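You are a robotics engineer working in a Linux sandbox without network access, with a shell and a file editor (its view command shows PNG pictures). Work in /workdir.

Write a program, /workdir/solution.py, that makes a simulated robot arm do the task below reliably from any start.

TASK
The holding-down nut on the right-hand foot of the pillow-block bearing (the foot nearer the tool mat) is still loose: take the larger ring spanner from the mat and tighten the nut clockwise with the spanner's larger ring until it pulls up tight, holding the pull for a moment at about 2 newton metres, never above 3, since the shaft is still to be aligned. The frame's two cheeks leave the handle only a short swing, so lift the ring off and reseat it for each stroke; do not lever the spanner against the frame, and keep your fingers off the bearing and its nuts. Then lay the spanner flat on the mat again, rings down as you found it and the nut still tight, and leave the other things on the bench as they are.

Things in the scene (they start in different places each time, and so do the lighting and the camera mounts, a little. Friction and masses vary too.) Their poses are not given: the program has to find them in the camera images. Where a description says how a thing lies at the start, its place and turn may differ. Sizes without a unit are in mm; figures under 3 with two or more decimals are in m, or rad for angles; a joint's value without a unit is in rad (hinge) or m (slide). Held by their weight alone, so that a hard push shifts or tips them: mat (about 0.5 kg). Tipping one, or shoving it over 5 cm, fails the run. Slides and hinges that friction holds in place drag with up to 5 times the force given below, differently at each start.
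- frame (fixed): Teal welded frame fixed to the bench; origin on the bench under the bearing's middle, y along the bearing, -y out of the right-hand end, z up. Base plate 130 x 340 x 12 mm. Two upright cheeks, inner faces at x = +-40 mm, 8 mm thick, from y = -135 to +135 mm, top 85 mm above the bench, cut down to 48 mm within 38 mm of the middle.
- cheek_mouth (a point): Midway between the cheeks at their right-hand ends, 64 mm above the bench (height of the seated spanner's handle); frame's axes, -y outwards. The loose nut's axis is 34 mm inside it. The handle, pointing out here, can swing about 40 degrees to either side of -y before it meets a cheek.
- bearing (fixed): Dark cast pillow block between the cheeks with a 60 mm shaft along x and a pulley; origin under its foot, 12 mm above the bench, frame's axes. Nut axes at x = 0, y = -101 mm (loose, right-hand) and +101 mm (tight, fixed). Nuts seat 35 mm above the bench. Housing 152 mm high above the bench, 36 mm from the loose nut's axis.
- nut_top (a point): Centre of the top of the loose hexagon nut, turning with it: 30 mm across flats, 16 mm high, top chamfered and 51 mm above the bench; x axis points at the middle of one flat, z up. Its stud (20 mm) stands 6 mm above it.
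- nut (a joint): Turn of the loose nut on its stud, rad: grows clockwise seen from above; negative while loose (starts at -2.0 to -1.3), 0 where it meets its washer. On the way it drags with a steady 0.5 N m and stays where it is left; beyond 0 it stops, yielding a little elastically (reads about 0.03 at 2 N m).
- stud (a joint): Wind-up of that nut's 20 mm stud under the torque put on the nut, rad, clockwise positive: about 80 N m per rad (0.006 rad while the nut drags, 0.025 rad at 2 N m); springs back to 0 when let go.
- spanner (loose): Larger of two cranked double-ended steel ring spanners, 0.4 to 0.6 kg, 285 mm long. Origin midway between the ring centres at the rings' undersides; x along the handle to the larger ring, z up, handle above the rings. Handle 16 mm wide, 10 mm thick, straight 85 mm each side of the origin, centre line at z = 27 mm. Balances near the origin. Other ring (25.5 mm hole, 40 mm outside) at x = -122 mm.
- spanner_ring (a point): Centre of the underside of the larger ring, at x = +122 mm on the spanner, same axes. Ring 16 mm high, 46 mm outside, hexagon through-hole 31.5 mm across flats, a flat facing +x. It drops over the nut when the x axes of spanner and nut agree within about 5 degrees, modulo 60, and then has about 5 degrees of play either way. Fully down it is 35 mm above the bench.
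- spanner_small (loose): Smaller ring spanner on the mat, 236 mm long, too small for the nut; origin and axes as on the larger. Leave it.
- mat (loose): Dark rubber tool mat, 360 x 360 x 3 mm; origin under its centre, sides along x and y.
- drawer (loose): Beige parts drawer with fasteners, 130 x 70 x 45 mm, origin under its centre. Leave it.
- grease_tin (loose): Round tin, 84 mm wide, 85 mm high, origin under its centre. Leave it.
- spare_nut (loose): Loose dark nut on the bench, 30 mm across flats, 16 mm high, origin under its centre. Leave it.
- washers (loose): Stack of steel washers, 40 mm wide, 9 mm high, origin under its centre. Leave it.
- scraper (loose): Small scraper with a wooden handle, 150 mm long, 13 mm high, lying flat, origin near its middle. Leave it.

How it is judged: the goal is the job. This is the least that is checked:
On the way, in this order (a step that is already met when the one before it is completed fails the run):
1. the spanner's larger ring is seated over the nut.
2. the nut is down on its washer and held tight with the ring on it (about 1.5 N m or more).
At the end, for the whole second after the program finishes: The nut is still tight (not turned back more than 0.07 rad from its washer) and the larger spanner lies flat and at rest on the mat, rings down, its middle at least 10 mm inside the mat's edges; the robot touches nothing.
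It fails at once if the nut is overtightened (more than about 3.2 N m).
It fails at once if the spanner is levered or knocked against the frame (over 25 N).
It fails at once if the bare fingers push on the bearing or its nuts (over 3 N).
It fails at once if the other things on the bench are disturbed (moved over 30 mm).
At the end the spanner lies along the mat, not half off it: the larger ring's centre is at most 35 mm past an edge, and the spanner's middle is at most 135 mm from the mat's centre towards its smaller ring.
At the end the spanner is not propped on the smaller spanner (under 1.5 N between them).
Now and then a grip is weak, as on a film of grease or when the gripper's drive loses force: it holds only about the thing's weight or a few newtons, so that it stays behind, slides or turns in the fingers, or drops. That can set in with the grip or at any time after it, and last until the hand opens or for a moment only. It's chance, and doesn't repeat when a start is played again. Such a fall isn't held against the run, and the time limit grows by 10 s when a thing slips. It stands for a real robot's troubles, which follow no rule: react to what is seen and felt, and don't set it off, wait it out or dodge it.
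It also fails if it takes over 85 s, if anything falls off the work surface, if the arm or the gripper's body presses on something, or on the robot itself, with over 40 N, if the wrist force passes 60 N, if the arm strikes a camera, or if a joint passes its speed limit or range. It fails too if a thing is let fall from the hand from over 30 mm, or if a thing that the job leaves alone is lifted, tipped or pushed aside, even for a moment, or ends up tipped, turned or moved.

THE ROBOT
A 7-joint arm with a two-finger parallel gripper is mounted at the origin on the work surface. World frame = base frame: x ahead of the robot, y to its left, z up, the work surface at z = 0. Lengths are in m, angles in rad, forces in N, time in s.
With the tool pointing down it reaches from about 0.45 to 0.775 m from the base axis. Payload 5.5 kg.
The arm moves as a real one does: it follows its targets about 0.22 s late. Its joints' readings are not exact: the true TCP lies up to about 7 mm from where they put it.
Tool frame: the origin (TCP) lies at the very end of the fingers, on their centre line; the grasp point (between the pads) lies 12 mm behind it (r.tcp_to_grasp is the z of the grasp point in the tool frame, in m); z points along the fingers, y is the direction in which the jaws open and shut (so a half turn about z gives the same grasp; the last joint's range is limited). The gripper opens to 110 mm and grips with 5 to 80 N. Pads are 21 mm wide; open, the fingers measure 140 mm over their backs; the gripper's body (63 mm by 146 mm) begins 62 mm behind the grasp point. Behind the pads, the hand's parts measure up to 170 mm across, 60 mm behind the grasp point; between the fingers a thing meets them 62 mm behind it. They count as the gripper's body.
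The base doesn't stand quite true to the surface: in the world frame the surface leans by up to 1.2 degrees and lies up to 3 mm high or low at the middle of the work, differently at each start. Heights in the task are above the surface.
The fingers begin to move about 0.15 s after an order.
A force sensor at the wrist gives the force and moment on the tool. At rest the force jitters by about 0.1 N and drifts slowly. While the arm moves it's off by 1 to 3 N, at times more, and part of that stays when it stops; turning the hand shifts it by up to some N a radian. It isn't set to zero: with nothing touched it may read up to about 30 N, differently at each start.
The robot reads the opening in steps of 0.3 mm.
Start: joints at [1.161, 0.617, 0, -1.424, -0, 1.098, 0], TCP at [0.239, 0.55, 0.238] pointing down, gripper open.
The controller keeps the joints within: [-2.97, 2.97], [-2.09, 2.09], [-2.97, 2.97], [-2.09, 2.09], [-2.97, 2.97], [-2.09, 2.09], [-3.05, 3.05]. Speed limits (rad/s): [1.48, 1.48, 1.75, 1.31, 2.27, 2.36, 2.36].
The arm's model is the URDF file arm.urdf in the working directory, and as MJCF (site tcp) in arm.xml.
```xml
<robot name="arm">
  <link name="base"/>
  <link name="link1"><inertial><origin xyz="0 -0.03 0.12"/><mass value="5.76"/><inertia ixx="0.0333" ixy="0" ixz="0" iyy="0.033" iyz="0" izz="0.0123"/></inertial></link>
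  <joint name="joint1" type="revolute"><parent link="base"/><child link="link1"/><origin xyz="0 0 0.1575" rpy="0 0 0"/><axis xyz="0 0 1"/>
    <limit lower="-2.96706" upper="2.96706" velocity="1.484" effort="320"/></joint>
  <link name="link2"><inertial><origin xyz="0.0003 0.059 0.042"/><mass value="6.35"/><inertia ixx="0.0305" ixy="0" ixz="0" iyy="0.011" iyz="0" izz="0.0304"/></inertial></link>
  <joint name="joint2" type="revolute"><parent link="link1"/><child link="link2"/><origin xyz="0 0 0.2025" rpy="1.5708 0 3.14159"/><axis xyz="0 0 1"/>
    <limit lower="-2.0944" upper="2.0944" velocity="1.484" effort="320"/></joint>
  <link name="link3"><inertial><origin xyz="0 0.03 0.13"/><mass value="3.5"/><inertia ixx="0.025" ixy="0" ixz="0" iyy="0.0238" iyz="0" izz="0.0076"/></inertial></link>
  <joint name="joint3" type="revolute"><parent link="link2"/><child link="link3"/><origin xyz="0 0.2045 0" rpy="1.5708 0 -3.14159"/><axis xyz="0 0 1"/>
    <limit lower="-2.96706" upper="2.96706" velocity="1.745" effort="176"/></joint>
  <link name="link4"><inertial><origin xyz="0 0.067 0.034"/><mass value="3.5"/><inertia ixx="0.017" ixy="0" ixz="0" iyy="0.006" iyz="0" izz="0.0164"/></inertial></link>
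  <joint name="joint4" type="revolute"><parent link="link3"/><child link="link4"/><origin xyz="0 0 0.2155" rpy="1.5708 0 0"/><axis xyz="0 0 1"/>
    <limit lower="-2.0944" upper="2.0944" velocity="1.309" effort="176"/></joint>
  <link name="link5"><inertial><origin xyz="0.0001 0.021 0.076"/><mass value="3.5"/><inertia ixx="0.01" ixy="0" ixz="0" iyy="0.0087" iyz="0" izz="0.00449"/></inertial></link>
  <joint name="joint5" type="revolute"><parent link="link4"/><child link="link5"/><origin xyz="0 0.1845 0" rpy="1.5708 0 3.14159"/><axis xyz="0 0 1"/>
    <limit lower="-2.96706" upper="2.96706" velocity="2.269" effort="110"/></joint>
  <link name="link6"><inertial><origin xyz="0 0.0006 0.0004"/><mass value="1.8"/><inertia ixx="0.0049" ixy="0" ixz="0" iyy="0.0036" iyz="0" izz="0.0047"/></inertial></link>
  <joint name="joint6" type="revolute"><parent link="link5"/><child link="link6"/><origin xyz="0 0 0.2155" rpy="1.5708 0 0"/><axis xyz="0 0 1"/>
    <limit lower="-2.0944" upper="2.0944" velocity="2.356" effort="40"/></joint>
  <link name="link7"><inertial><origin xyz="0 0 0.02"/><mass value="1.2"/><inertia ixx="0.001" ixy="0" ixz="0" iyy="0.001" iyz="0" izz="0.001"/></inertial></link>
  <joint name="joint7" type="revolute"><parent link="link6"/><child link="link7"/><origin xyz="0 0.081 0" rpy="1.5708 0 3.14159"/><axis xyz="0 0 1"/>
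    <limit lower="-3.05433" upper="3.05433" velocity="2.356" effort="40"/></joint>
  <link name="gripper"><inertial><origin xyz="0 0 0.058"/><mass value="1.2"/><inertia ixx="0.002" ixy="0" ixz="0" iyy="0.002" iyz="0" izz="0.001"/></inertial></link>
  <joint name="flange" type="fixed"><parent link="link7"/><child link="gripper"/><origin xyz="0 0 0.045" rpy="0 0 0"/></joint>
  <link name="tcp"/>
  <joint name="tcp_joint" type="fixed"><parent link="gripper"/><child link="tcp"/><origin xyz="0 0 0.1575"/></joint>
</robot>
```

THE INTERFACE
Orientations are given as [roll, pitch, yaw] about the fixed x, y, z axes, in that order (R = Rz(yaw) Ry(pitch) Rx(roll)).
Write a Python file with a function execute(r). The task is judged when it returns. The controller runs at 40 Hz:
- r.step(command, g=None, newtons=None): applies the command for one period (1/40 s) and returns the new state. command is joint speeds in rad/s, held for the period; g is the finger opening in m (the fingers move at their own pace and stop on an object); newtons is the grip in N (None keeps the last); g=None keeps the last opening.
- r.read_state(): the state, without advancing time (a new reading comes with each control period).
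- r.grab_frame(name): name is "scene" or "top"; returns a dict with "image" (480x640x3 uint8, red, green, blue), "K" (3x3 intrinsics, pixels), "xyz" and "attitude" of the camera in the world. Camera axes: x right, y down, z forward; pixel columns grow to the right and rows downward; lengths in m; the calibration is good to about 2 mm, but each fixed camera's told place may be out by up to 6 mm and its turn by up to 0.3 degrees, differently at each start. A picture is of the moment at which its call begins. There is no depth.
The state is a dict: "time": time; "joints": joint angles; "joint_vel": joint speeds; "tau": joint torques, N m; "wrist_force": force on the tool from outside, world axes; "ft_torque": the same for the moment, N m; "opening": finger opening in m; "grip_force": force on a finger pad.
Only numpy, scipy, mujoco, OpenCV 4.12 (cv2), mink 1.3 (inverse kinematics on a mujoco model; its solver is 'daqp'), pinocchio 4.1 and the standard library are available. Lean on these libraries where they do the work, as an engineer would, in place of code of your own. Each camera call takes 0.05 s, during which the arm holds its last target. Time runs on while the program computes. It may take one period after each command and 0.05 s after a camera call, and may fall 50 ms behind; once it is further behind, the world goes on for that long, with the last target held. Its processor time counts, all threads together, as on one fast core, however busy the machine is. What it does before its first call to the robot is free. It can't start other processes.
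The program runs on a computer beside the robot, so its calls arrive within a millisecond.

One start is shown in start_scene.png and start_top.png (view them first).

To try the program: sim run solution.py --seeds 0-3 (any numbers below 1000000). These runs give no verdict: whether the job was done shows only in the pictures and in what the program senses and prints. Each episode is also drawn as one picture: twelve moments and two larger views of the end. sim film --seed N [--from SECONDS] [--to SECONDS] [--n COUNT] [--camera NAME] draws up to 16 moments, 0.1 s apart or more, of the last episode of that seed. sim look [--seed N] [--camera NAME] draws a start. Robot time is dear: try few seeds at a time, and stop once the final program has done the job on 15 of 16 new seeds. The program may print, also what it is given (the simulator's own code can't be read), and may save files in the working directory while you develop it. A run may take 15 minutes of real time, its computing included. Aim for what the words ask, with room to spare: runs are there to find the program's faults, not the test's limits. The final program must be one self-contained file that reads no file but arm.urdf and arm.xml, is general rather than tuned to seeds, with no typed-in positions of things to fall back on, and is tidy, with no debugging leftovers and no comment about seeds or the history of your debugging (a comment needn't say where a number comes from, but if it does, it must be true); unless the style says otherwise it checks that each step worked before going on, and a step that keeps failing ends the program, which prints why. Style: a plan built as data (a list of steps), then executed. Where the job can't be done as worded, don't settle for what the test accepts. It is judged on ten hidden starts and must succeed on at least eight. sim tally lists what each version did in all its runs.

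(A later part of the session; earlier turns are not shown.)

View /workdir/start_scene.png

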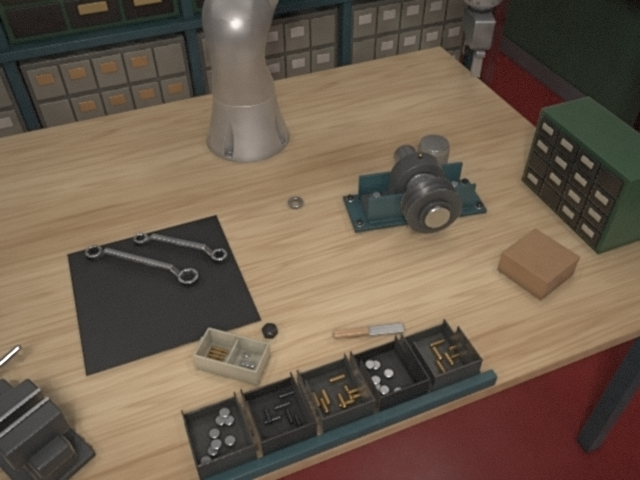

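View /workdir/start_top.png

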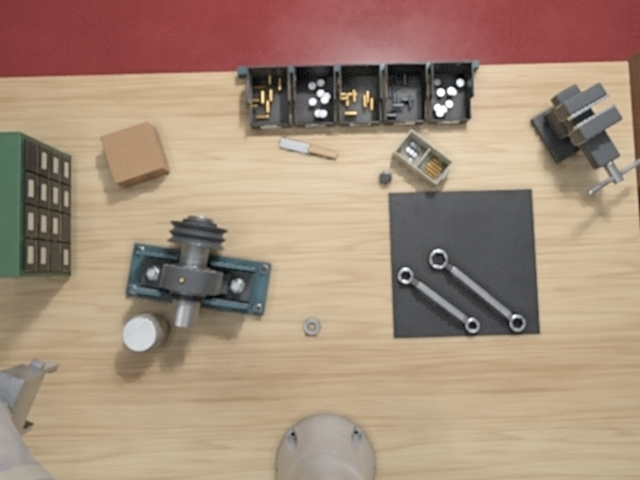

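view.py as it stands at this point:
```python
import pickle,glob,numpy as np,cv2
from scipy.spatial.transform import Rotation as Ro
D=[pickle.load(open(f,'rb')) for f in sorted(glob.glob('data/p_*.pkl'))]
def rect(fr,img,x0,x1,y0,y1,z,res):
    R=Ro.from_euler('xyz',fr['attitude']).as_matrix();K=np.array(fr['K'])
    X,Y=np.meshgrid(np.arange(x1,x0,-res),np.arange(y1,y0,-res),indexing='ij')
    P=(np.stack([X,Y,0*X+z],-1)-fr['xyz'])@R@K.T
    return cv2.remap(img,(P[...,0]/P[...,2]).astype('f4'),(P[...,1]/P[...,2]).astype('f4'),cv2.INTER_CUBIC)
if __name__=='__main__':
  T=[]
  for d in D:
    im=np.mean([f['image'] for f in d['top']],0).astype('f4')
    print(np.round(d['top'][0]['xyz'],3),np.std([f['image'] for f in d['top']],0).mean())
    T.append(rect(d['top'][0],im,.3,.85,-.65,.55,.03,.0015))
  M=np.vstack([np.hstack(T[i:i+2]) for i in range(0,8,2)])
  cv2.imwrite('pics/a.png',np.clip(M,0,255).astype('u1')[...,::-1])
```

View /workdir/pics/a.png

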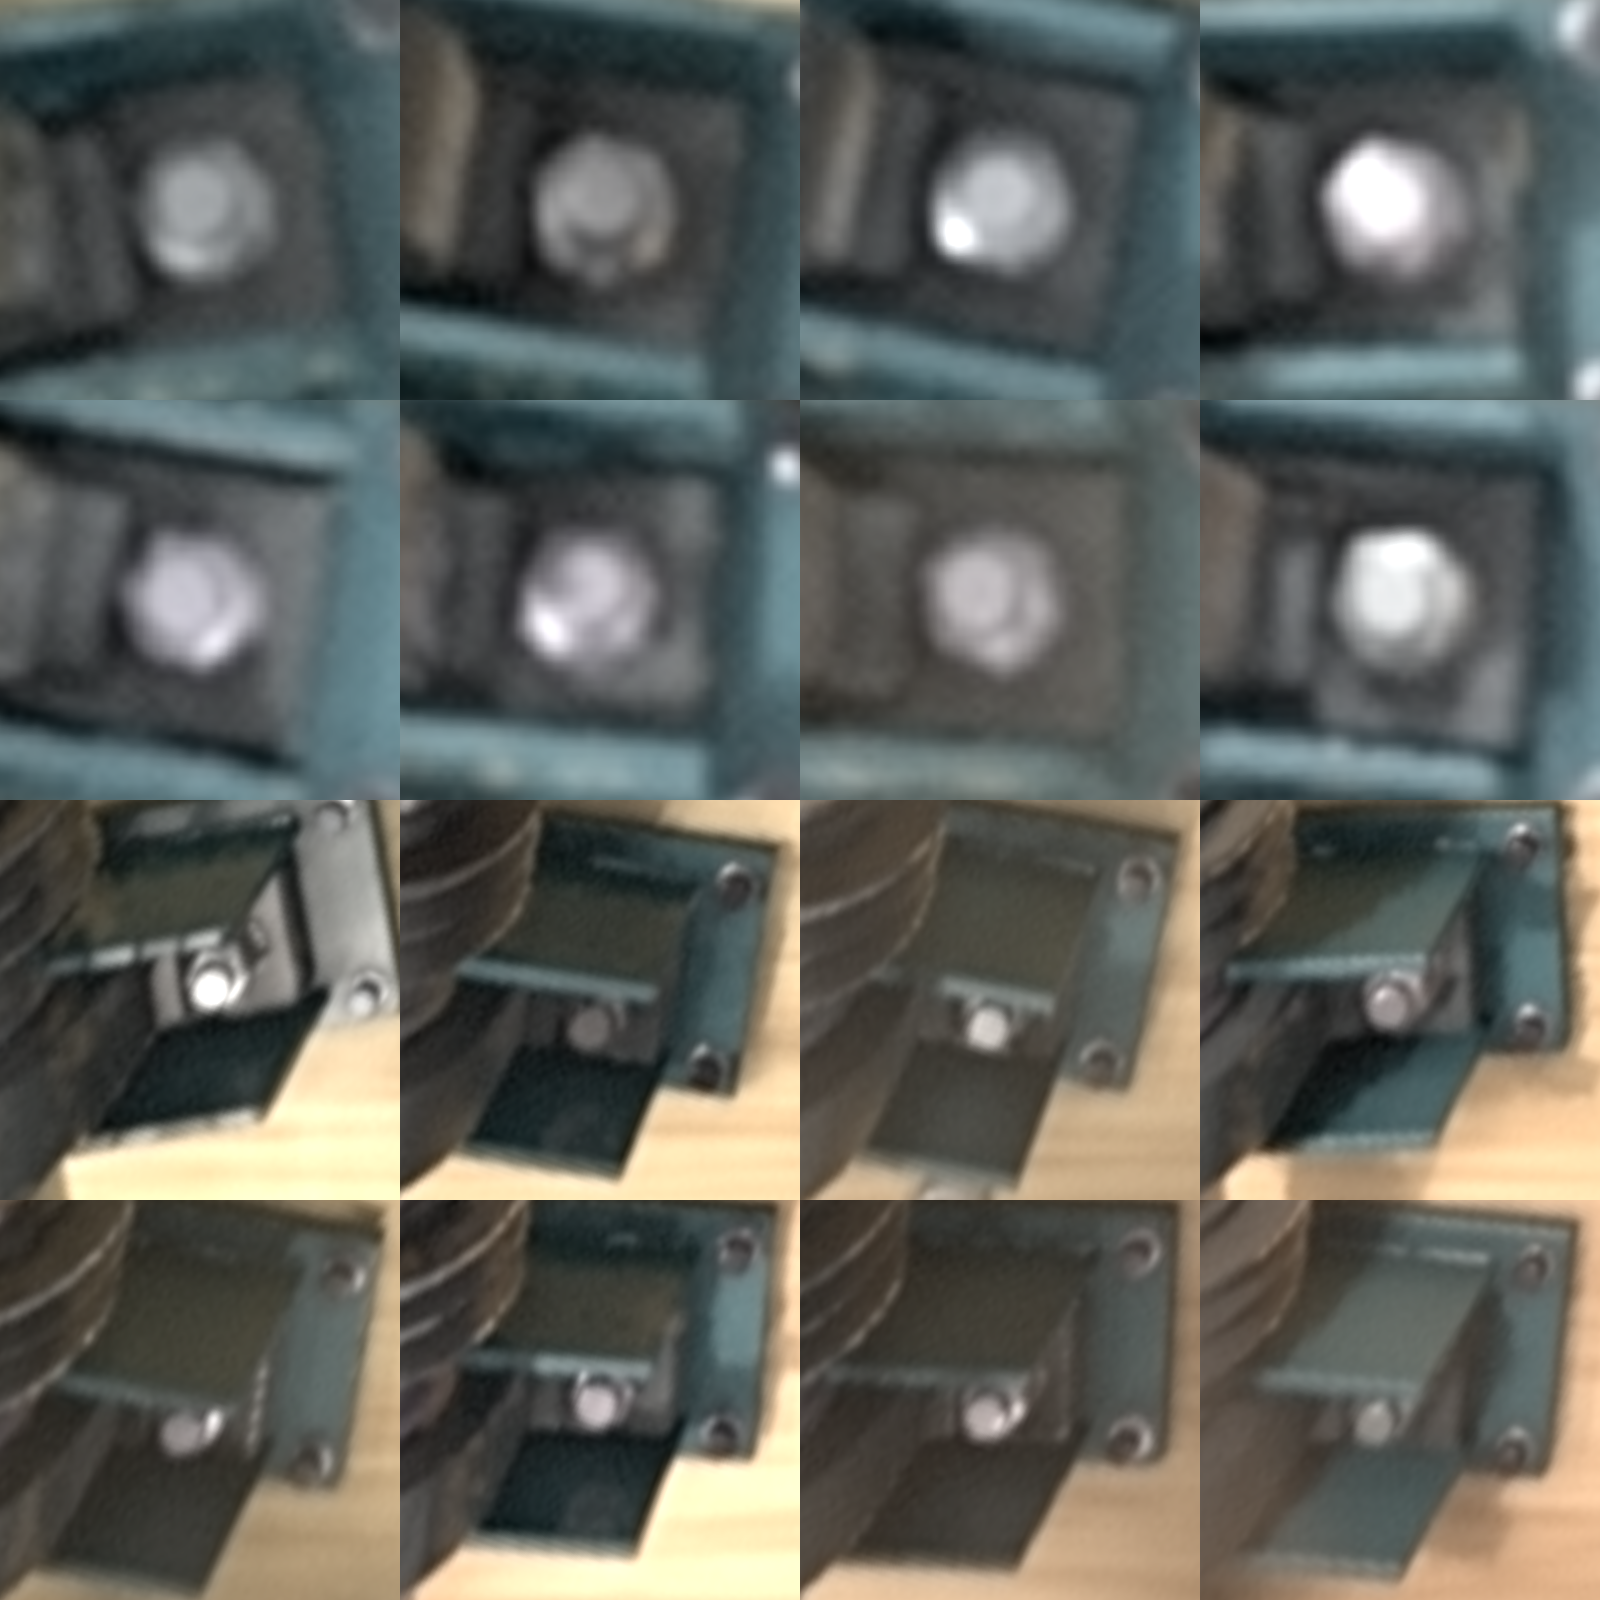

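```bash
cd /workdir; cat > vis.py <<'E'
import cv2, numpy as np
from scipy.ndimage import map_coordinates
from scipy.optimize import minimize
from scipy.spatial.transform import Rotation

BENCH = (0.20, 0.92, -0.70, 0.60)
def heading(a): return np.array([np.cos(a), np.sin(a), 0.0])
def rot_z(a): return Rotation.from_euler("z", a).as_matrix()
def wrap(a, period=2*np.pi): return (a + period/2) % period - period/2

class View:
    def __init__(self, frames):
        f = frames[0]
        self.rgb = np.mean([g["image"] for g in frames], axis=0, dtype=np.float32)
        self.K, self.eye = np.asarray(f["K"]), np.asarray(f["xyz"])
        self.R = Rotation.from_euler("xyz", f["attitude"]).as_matrix()
    def project(self, p):
        h = (p - self.eye) @ self.R @ self.K.T
        return h[..., :2] / h[..., 2:]
    def sample(self, image, p):
        uv = self.project(p)
        return map_coordinates(image, [uv[..., 1], uv[..., 0]], order=1, mode="nearest")
    def at_height(self, p, z):
        return self.eye + (p - self.eye) * (z - self.eye[2]) / (p[2] - self.eye[2])
    def plan(self, image, box, z, cell):
        x, y = np.meshgrid(np.arange(box[0], box[1], cell), np.arange(box[2], box[3], cell), indexing="ij")
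        grid = np.stack([x, y, np.full_like(x, z)], -1)
        uv = self.project(grid).astype(np.float32)
        return cv2.remap(image, uv[..., 0], uv[..., 1], cv2.INTER_LINEAR, borderMode=cv2.BORDER_REPLICATE), grid

def find_mat(view):
    rgb, grid = view.plan(view.rgb, BENCH, 0.003, 0.003)
    wood = np.median(rgb.reshape(-1,3), axis=0)
    warmth = rgb[...,0]-rgb[...,2]
    mask = (warmth < 0.4*(wood[0]-wood[2])).astype(np.uint8)
    mask = cv2.morphologyEx(mask, cv2.MORPH_OPEN, np.ones((25,25),np.uint8))
    best=None
    for c in cv2.findContours(mask, cv2.RETR_EXTERNAL, cv2.CHAIN_APPROX_SIMPLE)[0]:
        (v,u),(w,h),ang = cv2.minAreaRect(c)
        err = abs(w*.003-.36)+abs(h*.003-.36)
        if best is None or err<best[0]: best=(err,u,v,ang)
    err,u,v,ang=best
    centre=grid[0,0]+[u*.003,v*.003,0]
    near=np.abs(grid-centre).max(-1)<0.15
    return centre, wrap(-np.radians(ang),np.pi/2), err, wood, np.median(rgb[near],axis=0)

def steel_map(view, wood, mat):
    # linear unmixing
    a=((view.rgb[...,0]/mat[0]-view.rgb[...,2]/mat[2]))/(wood[0]/mat[0]-wood[2]/mat[2])
    lum=view.rgb.mean(-1)
    return ((lum-mat.mean()-a*(wood.mean()-mat.mean()))/wood.mean()).astype(np.float32)
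E
cat > v3.py <<'E'
from view import D
from vis import *
T=[]
for d in D:
    v=View(d['top']); c,a,e,w,m=find_mat(v); print(c.round(3),round(a,3),round(e,3),w.round(),m.round())
    S=steel_map(v,w,m)
    T.append(v.plan(S,(.3,.85,-.65,.55),.02,.0015)[0][::-1,::-1])
M=np.vstack([np.hstack(T[i:i+2]) for i in range(0,8,2)])
cv2.imwrite('pics/a.png',np.clip(M*300+70,0,255).astype('u1'))
E
python3 v3.py
```

View /workdir/pics/a.png

```text
[ 0.472 -0.348  0.003] 0.0 0.018 [174. 159. 126.] [75. 76. 76.]
[ 0.477 -0.352  0.003] 0.0 0.021 [180. 160. 129.] [64. 64. 64.]
[ 0.473 -0.353  0.003] 0.0 0.015 [164. 148. 122.] [69. 70. 71.]
[ 0.474 -0.36   0.003] 0.0 0.018 [186. 165. 133.] [78. 79. 80.]
[ 0.471 -0.352  0.003] 0.0 0.021 [175. 160. 131.] [87. 88. 90.]
[ 0.473 -0.352  0.003] 0.0 0.024 [176. 154. 127.] [78. 78. 79.]
[ 0.476 -0.358  0.003] 0.0 0.024 [172. 152. 124.] [99. 98. 95.]
[ 0.475 -0.355  0.003] 0.0 0.021 [197. 168. 139.] [81. 81. 83.]
```

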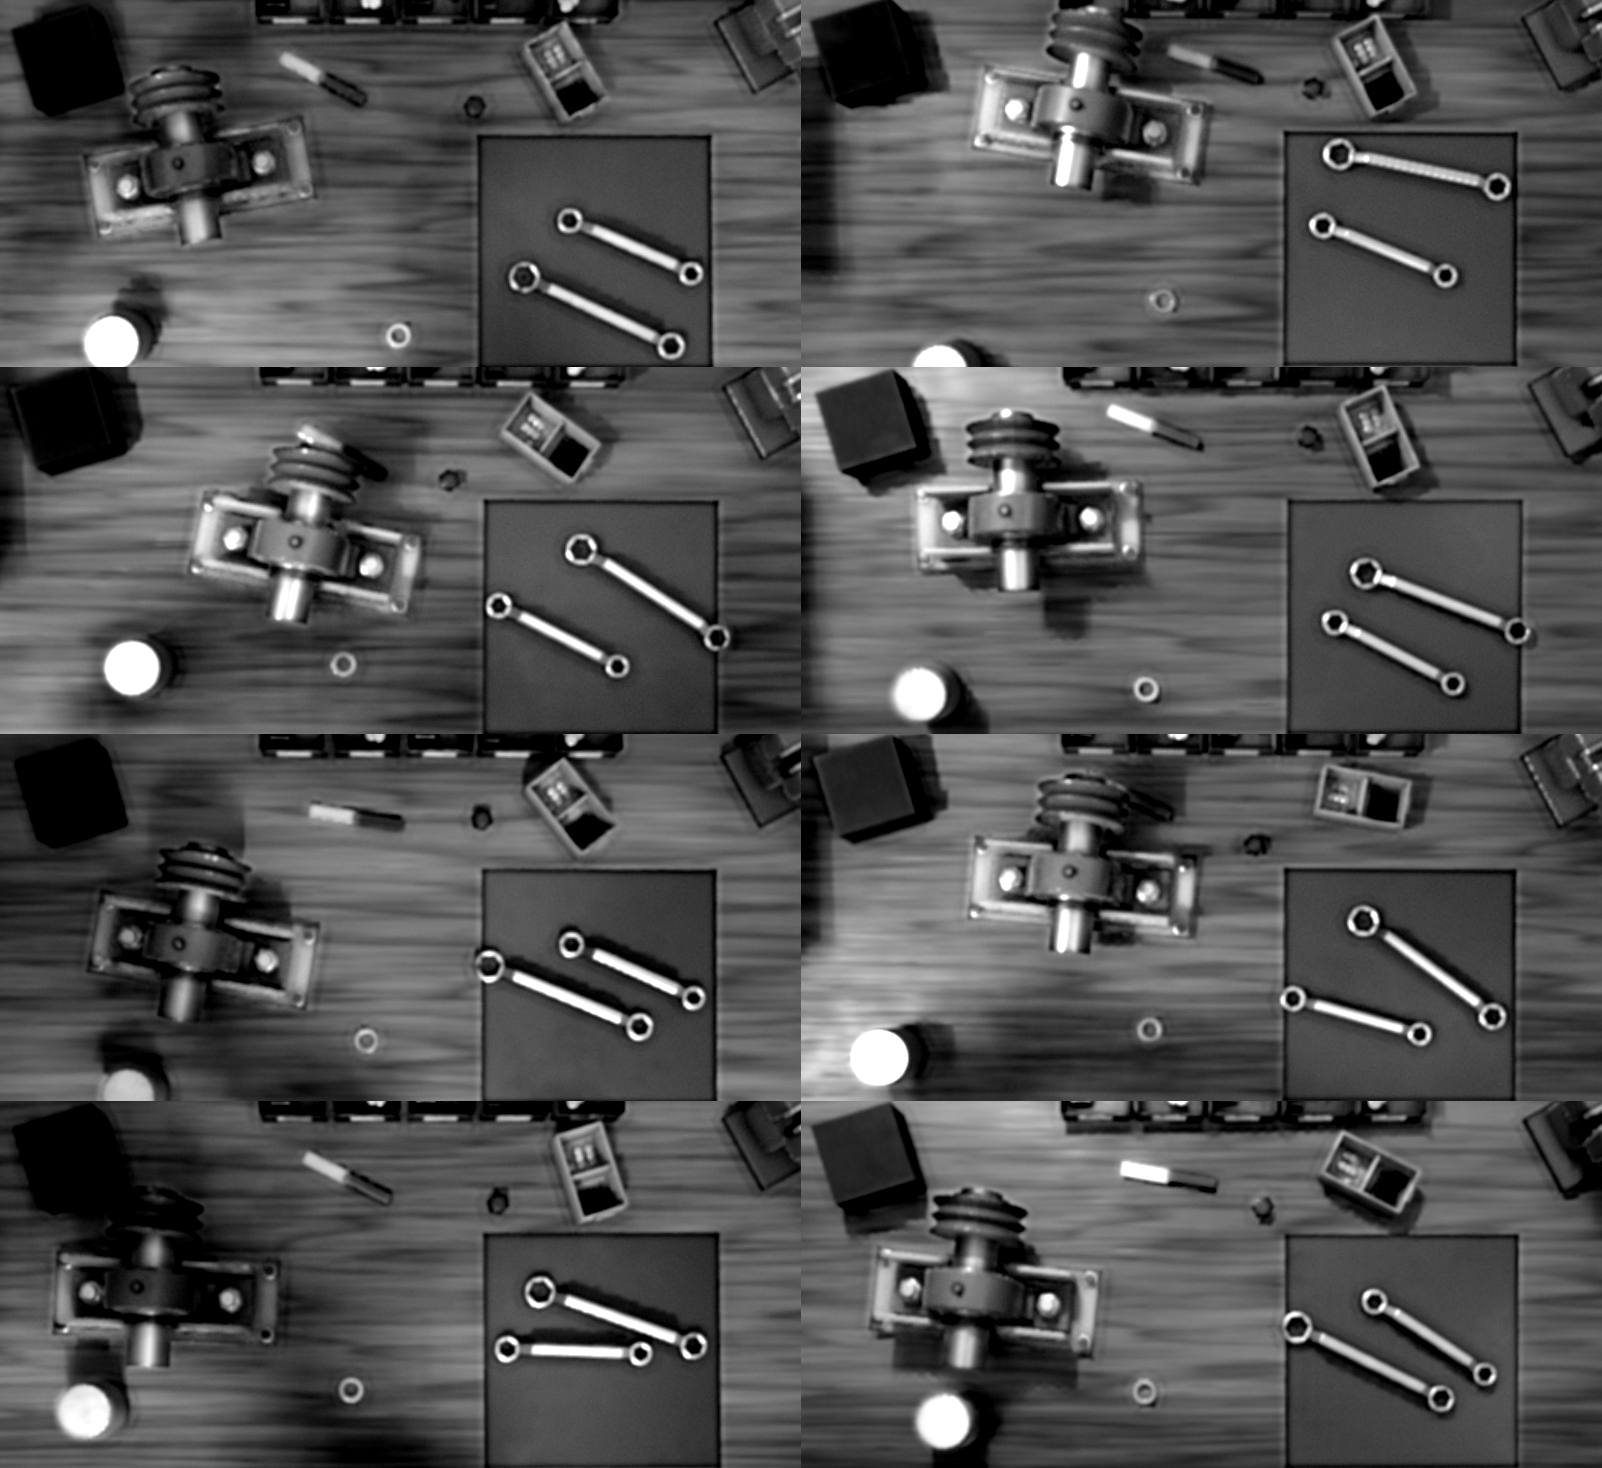

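```bash
cd /workdir; cat >> vis.py <<'E'

def circle(radius, n=24):
    a = np.arange(n) * 2*np.pi/n
    return radius*np.stack([np.cos(a), np.sin(a), 0*a], -1)

class Outline:
    """Points that are steel (+) and points beside them that are not (-), per part."""
    def __init__(self, half, big, small, ring_top, handle_top, width):
        self.half, self.ring_top = half, ring_top
        self.parts = []
        for x, (hole, rim) in ((half, big), (-half, small)):
            out = circle(rim + 0.003)
            out = out[out[:, 0]*np.sign(x) > -0.8*rim]
            self.parts.append(((circle((hole+rim)/2) + [x, 0, ring_top]),
                               np.vstack([circle(hole-0.004), out]) + [x, 0, ring_top]))
        xs = np.linspace(-0.65, 0.65, 14)*half
        row = lambda y: np.stack([xs, 0*xs+y, 0*xs+handle_top], -1)
        self.parts.append((np.vstack([row(-width/2+.003), row(width/2-.003)]), np.vstack([row(-width/2-.003), row(width/2+.003)])))
    def contrast(self, view, image, origin, yaw):
        c, s = np.cos(yaw)[..., None], np.sin(yaw)[..., None]
        def level(p):
            w = np.stack([c*p[:,0]-s*p[:,1], s*p[:,0]+c*p[:,1], 0*c+p[:,2]], -1) + origin[..., None, :]
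            return view.sample(image, w).mean(-1)
        return np.stack([level(a)-level(b) for a, b in self.parts], -1)

LARGE = Outline(0.122, (0.0165, 0.023), (0.0134, 0.020), 0.016, 0.031, 0.016)
SMALL = Outline(0.100, (0.0125, 0.019), (0.0105, 0.017), 0.013, 0.026, 0.014)

def find_spanner(view, steel, outline, z, box=BENCH):
    steel = np.clip(steel, -0.1, 0.35)
    plan, grid = view.plan(steel, box, z+outline.ring_top, 0.002)
    rad = np.hypot(*np.mgrid[-14:15, -14:15])*0.002
    ring, rest = (rad>0.014)&(rad<0.022), (rad<0.010)|((rad>0.024)&(rad<0.028))
    resp = cv2.filter2D(plan, -1, (ring/ring.sum()-rest/rest.sum()).astype(np.float32))
    peaks = np.argwhere(resp == cv2.dilate(resp, np.ones((11,11),np.uint8)))
    peaks = peaks[np.argsort(-resp[tuple(peaks.T)])[:12]]
    rings = grid[tuple(peaks.T)] - [0,0,outline.ring_top]
    yaws = np.arange(0, 2*np.pi, 0.025)
    d = np.stack([np.cos(yaws), np.sin(yaws), 0*yaws], -1)*outline.half
    origins = rings[:,None] - d
    yaw = np.broadcast_to(yaws, origins.shape[:2])
    rate = lambda c: c.mean(-1)+c.min(-1)
    score = rate(outline.contrast(view, steel, origins, yaw))
    fits=[]
    for i in np.argsort(-score.max(1))[:3]:
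        j=score[i].argmax()
        x0=np.array([*origins[i,j,:2], yaws[j]*0.1])
        f=lambda x:-rate(outline.contrast(view, steel, np.array([x[0],x[1],z]), np.array(x[2]*10)))
        res=minimize(f,x0,method="Nelder-Mead",options=dict(initial_simplex=np.vstack([x0,x0+0.002*np.eye(3)]),xatol=1e-4,fatol=1e-3))
        fits.append((-res.fun,np.array([*res.x[:2],z]),wrap(res.x[2]*10)))
    fits.sort(key=lambda f:-f[0])
    return fits

def find_frame(view, mat_centre, wood, mat):
    rgb, grid = view.plan(view.rgb, BENCH, 0.012, 0.002)
    bal = rgb/mat
    teal = ((bal[...,1]+bal[...,2])/2-bal[...,0])/bal.mean(-1) > 0.15
    mask = cv2.morphologyEx(teal.astype(np.uint8), cv2.MORPH_OPEN, np.ones((2,2),np.uint8))
    return mask, grid
E
cat > v3.py <<'E'
from view import D
from vis import *
import time
T=[]
for d in D:
    v=View(d['top']); c,a,e,w,m=find_mat(v)
    S=steel_map(v,w,m)
    t=time.process_time()
    for o in (LARGE,SMALL):
        F=find_spanner(v,S,o,.003); print([(round(f[0],3),f[1][:2].round(4),round(f[2],3)) for f in F[:2]], o.contrast(v,S,F[0][1],np.array(F[0][2])).round(2))
    print(time.process_time()-t)
    T.append(find_frame(v,c,w,m)[0][::-1,::-1]*255)
M=np.vstack([np.hstack(T[i:i+2]) for i in range(0,8,2)])
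cv2.imwrite('pics/a.png',M)
E
python3 v3.py | sed 's/np.float..//g;s/array//g'
```

View /workdir/pics/a.png

```text
[((0.761), ([ 0.3819, -0.3464]), (1.131)), ((0.411), ([ 0.3825, -0.3453]), (-2.012))] [0.45 0.55 0.54]
[((0.754), ([ 0.479 , -0.3965]), (1.159)), ((0.703), ([ 0.4793, -0.3959]), (-1.985))] [0.52 0.59 0.52]
0.387124386
[((0.809), ([ 0.5942, -0.3756]), (1.366)), ((0.394), ([ 0.5949, -0.3734]), (-1.774))] [0.55 0.51 0.47]
[((0.777), ([ 0.4738, -0.3247]), (1.183)), ((0.694), ([ 0.4741, -0.3246]), (-1.956))] [0.59 0.55 0.48]
0.39755715300000016
[((0.719), ([ 0.5097, -0.4233]), (0.995)), ((0.319), ([ 0.5094, -0.4242]), (-2.143))] [0.58 0.43 0.59]
[((0.759), ([ 0.4461, -0.2878]), (1.099)), ((0.676), ([ 0.4459, -0.2875]), (-2.045))] [0.6  0.56 0.59]
0.499858025
[((0.68), ([ 0.4974, -0.4105]), (1.207)), ((0.327), ([ 0.498 , -0.4097]), (-1.921))] [0.54 0.39 0.48]
[((0.799), ([ 0.4208, -0.3395]), (1.092)), ((0.669), ([ 0.4207, -0.3396]), (-2.051))] [0.59 0.52 0.5 ]
0.3795919379999999
[((0.719), ([ 0.4553, -0.2966]), (1.187)), ((0.421), ([ 0.4558, -0.2958]), (-1.959))] [0.51 0.63 0.75]
[((0.732), ([ 0.4932, -0.399 ]), (1.157)), ((0.677), ([ 0.4934, -0.3994]), (-1.986))] [0.61 0.62 0.65]
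0.4315648379999999
[((0.804), ([ 0.4973, -0.3903]), (0.933)), ((0.383), ([ 0.4985, -0.3883]), (-2.211))] [0.59 0.53 0.55]
[((0.789), ([ 0.4258, -0.2835]), (1.298)), ((0.706), ([ 0.4259, -0.2824]), (-1.843))] [0.55 0.6  0.63]
0.40999633499999977
[((0.822), ([ 0.5221, -0.375 ]), (1.233)), ((0.422), ([ 0.5227, -0.3743]), (-1.911))] [0.61 0.64 0.73]
[((0.732), ([ 0.4742, -0.311 ]), (1.535)), ((0.677), ([ 0.4741, -0.3106]), (-1.611))] [0.69 0.73 0.65]
0.4018211110000003
[((0.725), ([ 0.457 , -0.3018]), (1.112)), ((0.334), ([ 0.4579, -0.3005]), (-2.028))] [0.52 0.46 0.46]
[((0.776), ([ 0.4951, -0.3932]), (0.989)), ((0.639), ([ 0.4953, -0.393 ]), (-2.153))] [0.55 0.53 0.46]
0.42370908200000024
```

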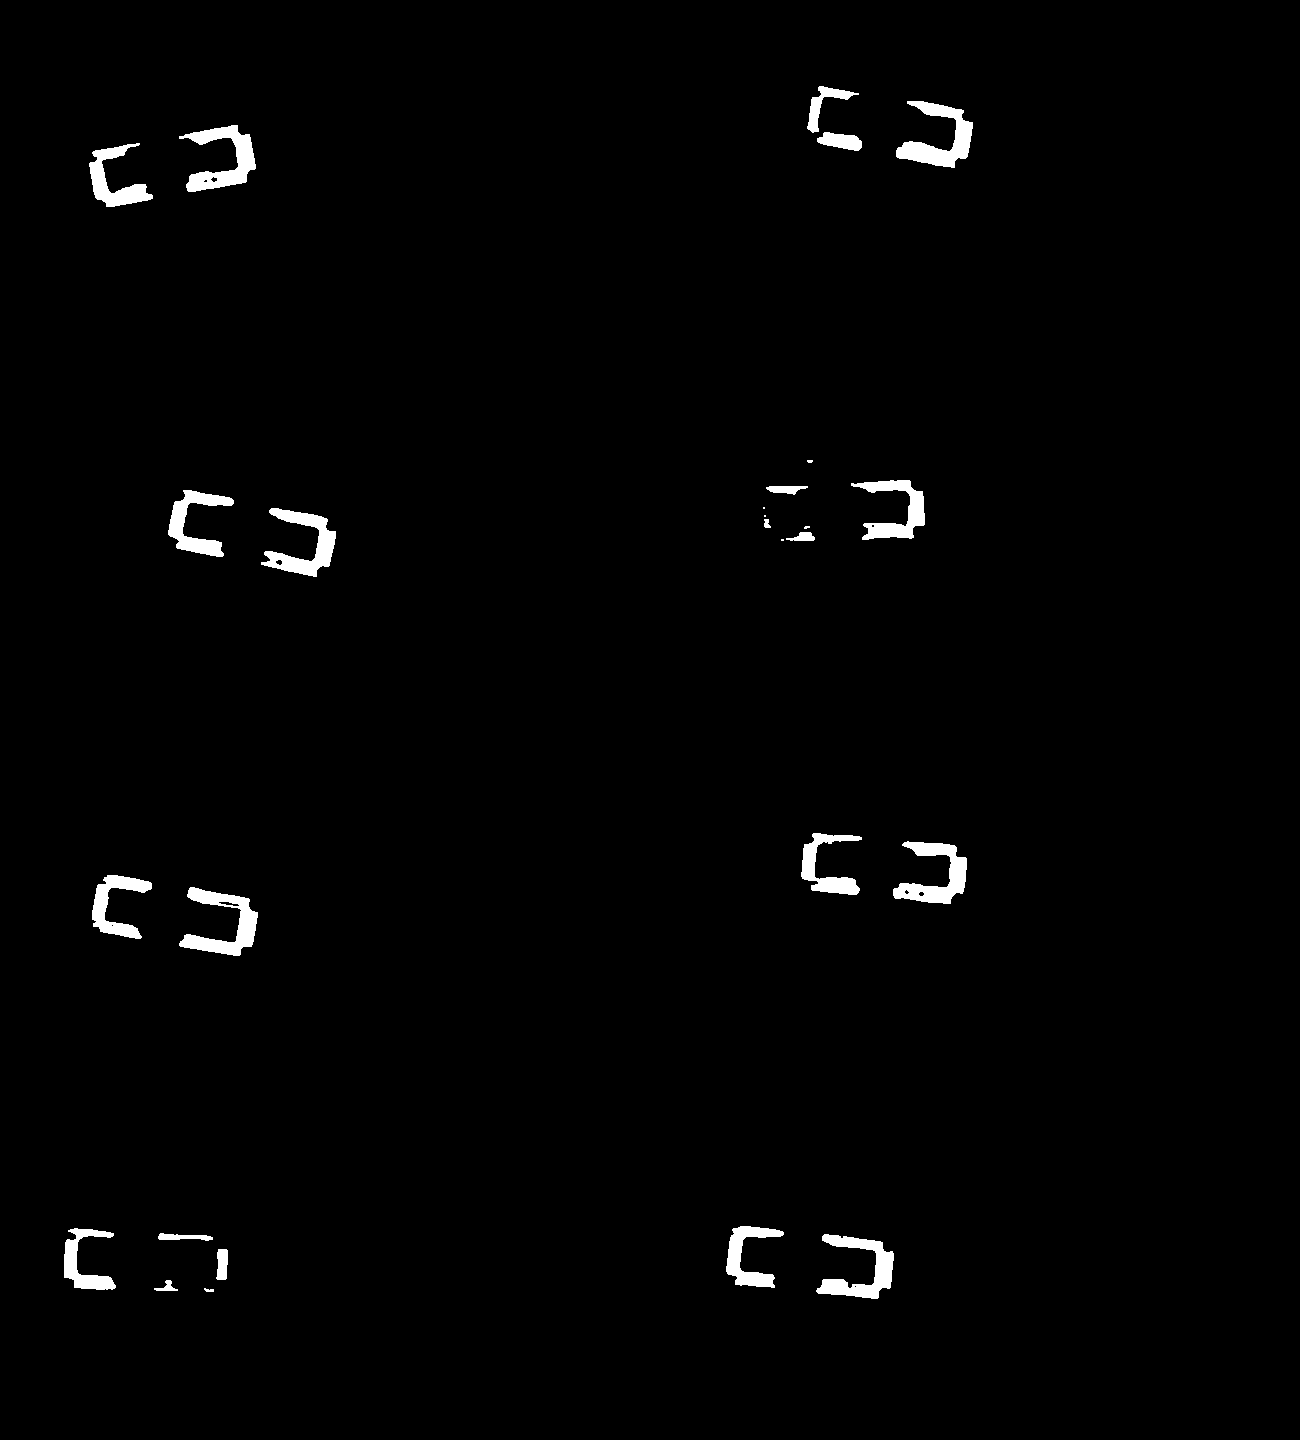

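```bash
cd /workdir; python3 - <<'E'
s=open('vis.py').read()
s=s[:s.index('def find_frame')]
s+='''
def polish(cost, x0, step):
    x0 = np.asarray(x0, float)
    res = minimize(cost, x0, method="Nelder-Mead", options=dict(
        initial_simplex=np.vstack([x0, x0 + np.diag(step)]), xatol=1e-4, fatol=1e-3))
    return res.x, -res.fun

def find_frame(view, mat_centre, wood, mat):
    bal = view.rgb/mat
    teal = np.clip(((bal[...,1]+bal[...,2])/2-bal[...,0])/bal.mean(-1), -0.2, 0.2).astype(np.float32)
    cell=0.005
    plan, grid = view.plan(teal, BENCH, 0.012, cell)
    u, v = np.mgrid[-42:43, -42:43]*cell
    best = (-1,)
    for yaw in np.arange(0, np.pi, 0.07):
        edge = np.maximum(np.abs(u*np.cos(yaw)+v*np.sin(yaw))-0.170, np.abs(v*np.cos(yaw)-u*np.sin(yaw))-0.065)
        rim, around = (edge<0)&(edge>-0.025), (edge>0)&(edge<0.02)
        resp = cv2.filter2D(plan, -1, (rim/rim.sum()-around/around.sum()).astype(np.float32))
        if resp.max()>best[0]: best=(resp.max(), grid.reshape(-1,3)[resp.argmax()], yaw)
    score, centre, yaw = best
    if heading(yaw) @ (mat_centre-centre) > 0: yaw -= np.pi
    return score, centre, yaw

def find_nut(view, guess):
    shade = np.log(view.rgb.mean(-1)+10).astype(np.float32)
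    a = np.arange(72)*2*np.pi/72
    unit = circle(1.0, 72)
    def edge(xy, turn):
        r = 0.015/np.cos(wrap(a-turn, np.pi/3)) if turn is not None else np.full(72, 0.0157)
        c = np.array([xy[0], xy[1], 0.047])
        step = view.sample(shade, c+unit*(r[:,None]-0.002)) - view.sample(shade, c+unit*(r[:,None]+0.002))
        return np.mean(np.tanh(step/0.5))
    offs = np.mgrid[-4:5,-4:5].reshape(2,-1).T*0.003
    xy = max(guess[:2]+offs, key=lambda p: edge(p, None))
    xy, score = polish(lambda p:-edge(p,None), xy, [0.001]*2)
    c = np.array([*xy, 0.047])
    prof = np.mean([view.sample(shade, c+unit*r) for r in (0.015,0.016,0.017)],0)
    h = np.mean(prof*np.exp(6j*a))
    t1 = wrap(np.angle(h)/6+np.pi/6, np.pi/3)
    x, s2 = polish(lambda p:-edge(p,p[2]*50), [*xy,t1/50], [0.001]*3)
    return c, score, t1, abs(h), x[:2]-xy, x[2]*50
'''
open('vis.py','w').write(s)
E
cat > v3.py <<'E'
from view import D,rect
from vis import *
import time
T=[]
for d in D:
    v=View(d['top']); c,a,e,w,m=find_mat(v)
    t=time.process_time()
    s,fc,yaw=find_frame(v,c,w,m)
    N=[find_nut(v,fc+k*.101*heading(yaw)) for k in (-1,1)]
    dd=N[1][0]-N[0][0]; y2=np.arctan2(dd[1],dd[0])
    print(round(s,2),fc.round(3),np.degrees([yaw,y2]).round(1),np.linalg.norm(dd).round(4),((N[0][0]+N[1][0])/2-fc).round(4),round(time.process_time()-t,2))
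    for n in N: print('    ',n[0].round(4),round(n[1],2),np.degrees([wrap(n[2]-y2,np.pi/3),wrap(n[5]-y2,np.pi/3)]).round(1),round(n[3],3),n[4].round(4))
    x,y=N[0][0][:2]
    im=np.clip(rect(d['top'][0],v.rgb,x-.04,x+.04,y-.04,y+.04,.047,.0002)[:400,:400]*1.3,0,255).astype('u1')
    for k in range(6):
        p=.0173*heading(N[0][2]+np.pi/6+k*np.pi/3); cv2.circle(im,(int(200-p[1]/.0002),int(200-p[0]/.0002)),3,(255,0,0),-1)
    T.append(im)
cv2.imwrite('pics/a.png',np.vstack([np.hstack(T[:4]),np.hstack(T[4:])])[...,::-1])
E
python3 v3.py | sed 's/np.float..//g;s/array//g'
```

View /workdir/pics/a.png

```text
0.27 [0.585 0.25  0.012] [100.3  99.9] 0.202 [-0.0007  0.0014  0.035 ] 0.65
     [0.6016 0.1519 0.047 ] 0.6 [23.  25.2] 0.004 [0.0004 0.0006]
     [0.5669 0.3509 0.047 ] 0.62 [-11.7  -9.1] 0.03 [0.0001 0.0001]
0.26 [0.665 0.12  0.012] [80.2 79.7] 0.2056 [-0.0031 -0.0003  0.035 ] 0.63
     [0.6436 0.0186 0.047 ] 0.54 [13.1 15.2] 0.02 [-0.0004  0.0002]
     [0.6802 0.2208 0.047 ] 0.56 [-13.8  -8.6] 0.021 [ 0.0002 -0.    ]
0.26 [0.57  0.095 0.012] [80.2 78.5] 0.2036 [-0.0022 -0.0019  0.035 ] 0.69
     [ 0.5474 -0.0066  0.047 ] 0.69 [19.1 17.4] 0.025 [0.0004 0.0002]
     [0.5881 0.1928 0.047 ] 0.62 [-13.3 -12.6] 0.023 [ 0.0004 -0.0002]
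0.25 [0.615 0.215 0.012] [92.2 91.2] 0.2009 [ 0.0016 -0.0005  0.035 ] 0.64
     [0.6187 0.1141 0.047 ] 0.69 [19.3 19. ] 0.036 [-0.0003 -0.0008]
     [0.6146 0.3149 0.047 ] 0.66 [-14.  -13.9] 0.035 [-0.0005 -0.0002]
0.27 [0.525 0.245 0.012] [80.2 80.2] 0.2019 [0.0005 0.003  0.035 ] 0.63
     [0.5083 0.1485 0.047 ] 0.68 [-29.7 -27.8] 0.042 [ 0.0002 -0.0002]
     [0.5427 0.3474 0.047 ] 0.47 [-12.8 -10.6] 0.039 [ 0.0002 -0.0001]
/workdir/vis.py:114: RuntimeWarning: invalid value encountered in divide
  teal = np.clip(((bal[...,1]+bal[...,2])/2-bal[...,0])/bal.mean(-1), -0.2, 0.2).astype(np.float32)
Traceback (most recent call last):
  File "/workdir/v3.py", line 8, in <module>
    s,fc,yaw=find_frame(v,c,w,m)
             ~~~~~~~~~~^^^^^^^^^
  File "/workdir/vis.py", line 124, in find_frame
    score, centre, yaw = best
    ^^^^^^^^^^^^^^^^^^
ValueError: not enough values to unpack (expected 3, got 1)
```

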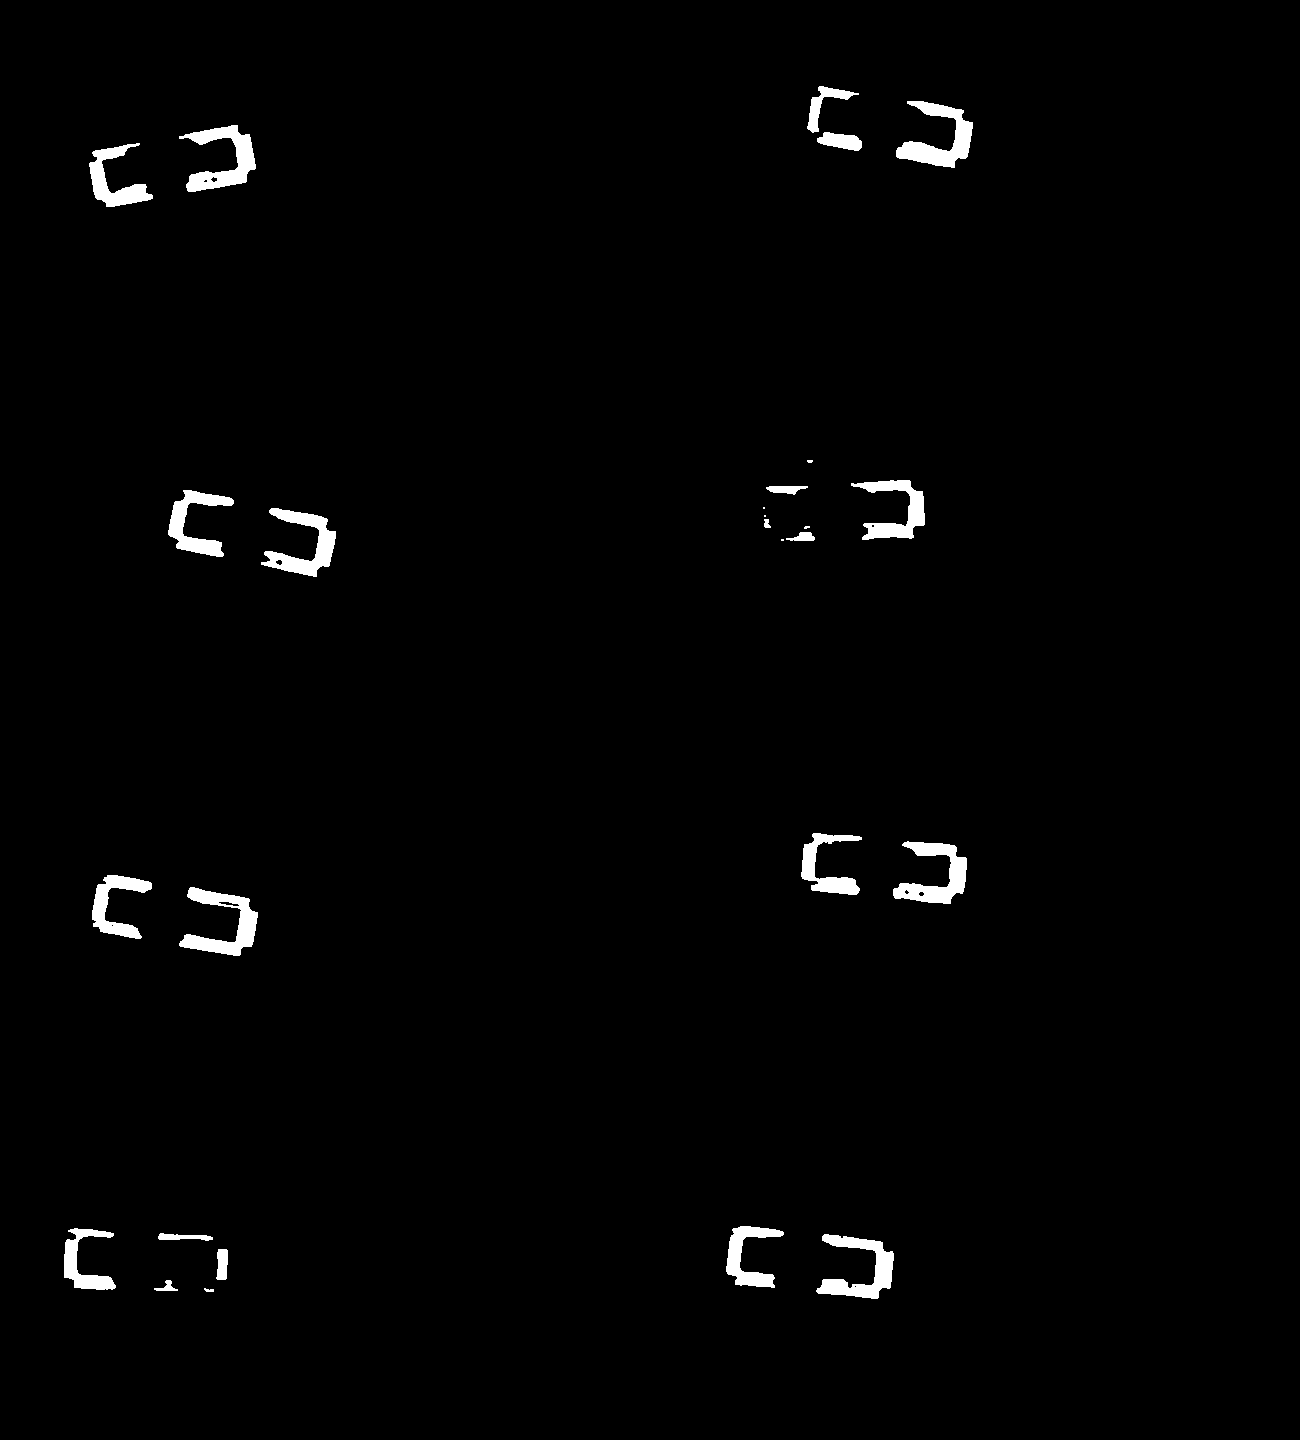

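```bash
cd /workdir; sed -i 's|bal = view.rgb/mat$|bal = (view.rgb+1)/mat|' vis.py; python3 v3.py | sed 's/np.float..//g;s/array//g' | tail -9
cat > exp1_body.py <<'E'
import mujoco, mink, pickle, time
DT=0.025
class Arm:
    def __init__(self,r):
        self.r=r
        self.model=mujoco.MjModel.from_xml_path('arm.xml')
        self.cfg=mink.Configuration(self.model); self.meas=mink.Configuration(self.model)
        self.task=mink.FrameTask('tcp','site',position_cost=1.,orientation_cost=.3)
        self.post=mink.PostureTask(self.model,cost=[0,0,.02,0,0,0,0])
        self.post.set_target(np.zeros(7))
        self.lim=[mink.ConfigurationLimit(self.model),mink.VelocityLimit(self.model,{f'joint{i+1}':v*.8 for i,v in enumerate([1.48,1.48,1.75,1.31,2.27,2.36,2.36])})]
        self.s=r.read_state(); self.cfg.update(np.array(self.s['joints']))
        T=self.cfg.get_transform_frame_to_world('tcp','site'); R=T.rotation().as_matrix()
        self.p=T.translation().copy(); self.yaw=np.arctan2(-R[1,0],-R[0,0]); self.log=[]; self.tag=''
    def step(self,p=None,yaw=None,g=None,n=None):
        if p is not None: self.p=np.array(p)
        if yaw is not None: self.yaw=yaw
        R=rot_z(self.yaw)@np.diag([-1.,1,-1])
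        self.task.set_target(mink.SE3.from_rotation_and_translation(mink.SO3.from_matrix(R),self.p))
        v=mink.solve_ik(self.cfg,[self.task,self.post],DT,'daqp',damping=1e-6,limits=self.lim)
        self.cfg.integrate_inplace(v,DT)
        self.s=s=self.r.step(v,g,n)
        self.meas.update(np.array(s['joints'])); T=self.meas.get_transform_frame_to_world('tcp','site');R=T.rotation().as_matrix()
        self.pm=T.translation().copy(); self.ym=np.arctan2(-R[1,0],-R[0,0]); self.F=np.array(s['wrist_force']); self.M=np.array(s['ft_torque'])
        self.log.append((self.tag,s['time'],*self.p,self.yaw,*self.pm,self.ym,*self.F,*self.M,s['opening'],s['grip_force'],*s['joints']))
    def move(self,p,yaw,T,**k):
        p0,y0=self.p.copy(),self.yaw;n=int(T/DT)
        for i in range(1,n+1):
            u=i/n;u=u**3*(10-15*u+6*u*u);self.step(p0+(p-p0)*u,y0+(yaw-y0)*u,**k)
    def wait(self,T,**k):
        for i in range(int(T/DT)): self.step(**k)
def execute(r):
    a=Arm(r); pics={}
    def snap(n): pics[n]=({c:[r.grab_frame(c) for _ in range(2)] for c in('top','scene')},a.log[-1] if a.log else None)
    v=View([r.grab_frame('top') for _ in range(3)]); snap('start')
    c,_,_,w,m=find_mat(v);S=steel_map(v,w,m)
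    _,o,yaw=find_spanner(v,S,LARGE,.003)[0]
    s,fc,fy=find_frame(v,c,w,m);N=[find_nut(v,fc+k*.101*heading(fy)) for k in (-1,1)]
    dd=N[1][0]-N[0][0]; fy=np.arctan2(dd[1],dd[0]); nut=N[0][0]; ny=fy+wrap(N[0][2]-fy,np.pi/3)
    print(a.yaw,o,yaw,nut,fy,ny,r.read_state()['time'])
    up=lambda p,z:np.array([p[0],p[1],z])
    a.tag='go';a.move(np.array([.5,0,.26]),1.2,2.,g=.05);a.move(up(o,.1),yaw,2.);a.wait(.5);snap('above')
    a.tag='down';a.move(up(o,.020),yaw,1.2);a.wait(.6);snap('down')
    a.tag='close';a.wait(1.2,g=0.,n=80)
    a.tag='lift';a.move(up(o,.12),yaw,1.2);a.wait(.8);snap('lift')
    a.tag='carry';a.move(up(nut-.182*heading(fy),.12),fy,2.);a.wait(.8);snap('mouth')
    a.tag='over';a.move(up(nut-.122*heading(ny),.12),ny,1.);a.move(up(nut-.122*heading(ny),.09),ny,1.);a.wait(.8);snap('over')
    F0=a.F.copy();a.tag='touch'
    while a.F[2]-F0[2]<3 and a.p[2]>.05: a.step(a.p-[0,0,.006*DT])
    a.wait(1.5);snap('touch')
    a.tag='press';a.move(a.p-[0,0,.002],ny,.5);a.wait(1.5)
    a.tag='up';a.move(up(a.p,.12),ny,1.5);a.wait(1);snap('up')
    pickle.dump((a.log,pics,dict(o=o,yaw=yaw,nut=nut,fy=fy,ny=ny)),open('data/e1_%.3f.pkl'%nut[1],'wb'))
E
cat vis.py exp1_body.py > exp1.py; sim run exp1.py --seeds 0-1
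```

```text
0.27 [0.62  0.13  0.012] [84.2 84.6] 0.2015 [-0.0012 -0.0003  0.035 ] 0.62
     [0.6093 0.0294 0.047 ] 0.64 [-18.5 -11.6] 0.004 [-0.      0.0003]
     [0.6283 0.23   0.047 ] 0.55 [-18.5 -17.3] 0.027 [ 0.0003 -0.    ]
0.25 [0.555 0.305 0.012] [88.2 86.6] 0.2049 [-0.0009 -0.0018  0.035 ] 0.62
     [0.548  0.2009 0.047 ] 0.57 [13.  17.5] 0.015 [-0.0001  0.0001]
     [0.5601 0.4054 0.047 ] 0.47 [-12.6  -8.7] 0.024 [ 0.0002 -0.    ]
0.27 [0.55  0.275 0.012] [84.2 83.5] 0.204 [0.0046 0.0011 0.035 ] 0.62
     [0.543  0.1747 0.047 ] 0.69 [-16.  -16.2] 0.035 [-0.0007  0.0004]
     [0.5663 0.3774 0.047 ] 0.64 [-15.7 -15.4] 0.021 [0.0001 0.0001]
seed 0: ran (28.65 s, 0.6 s of it while the program computed)
  peaks (forces smoothed over 0.04 s; joint_speed as a share of its limit): {'wrist_N': 5.94, 'joint_speed': 0.78}
  printed:
    1.1609694597711688 [ 0.50969758 -0.42324782  0.003     ] 0.9961797784030049 [ 0.54736457 -0.0066398   0.047     ] 1.3675625144764627 1.7023355595625982 0.85
seed 1: ran (29.67 s, 0.27 s of it while the program computed)
  peaks (forces smoothed over 0.04 s; joint_speed as a share of its limit): {'wrist_N': 6.11, 'joint_speed': 0.78}
  printed:
    1.1610164975555608 [ 0.38193123 -0.34642642  0.003     ] 1.1308491547374633 [0.60153358 0.15186688 0.047     ] 1.7428430808394662 2.1661175422246846 0.6167
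seed 0 drawn, picture: /workdir/pics/film_10_0.png
seed 1 drawn, picture: /workdir/pics/film_10_1.png
2 run
```

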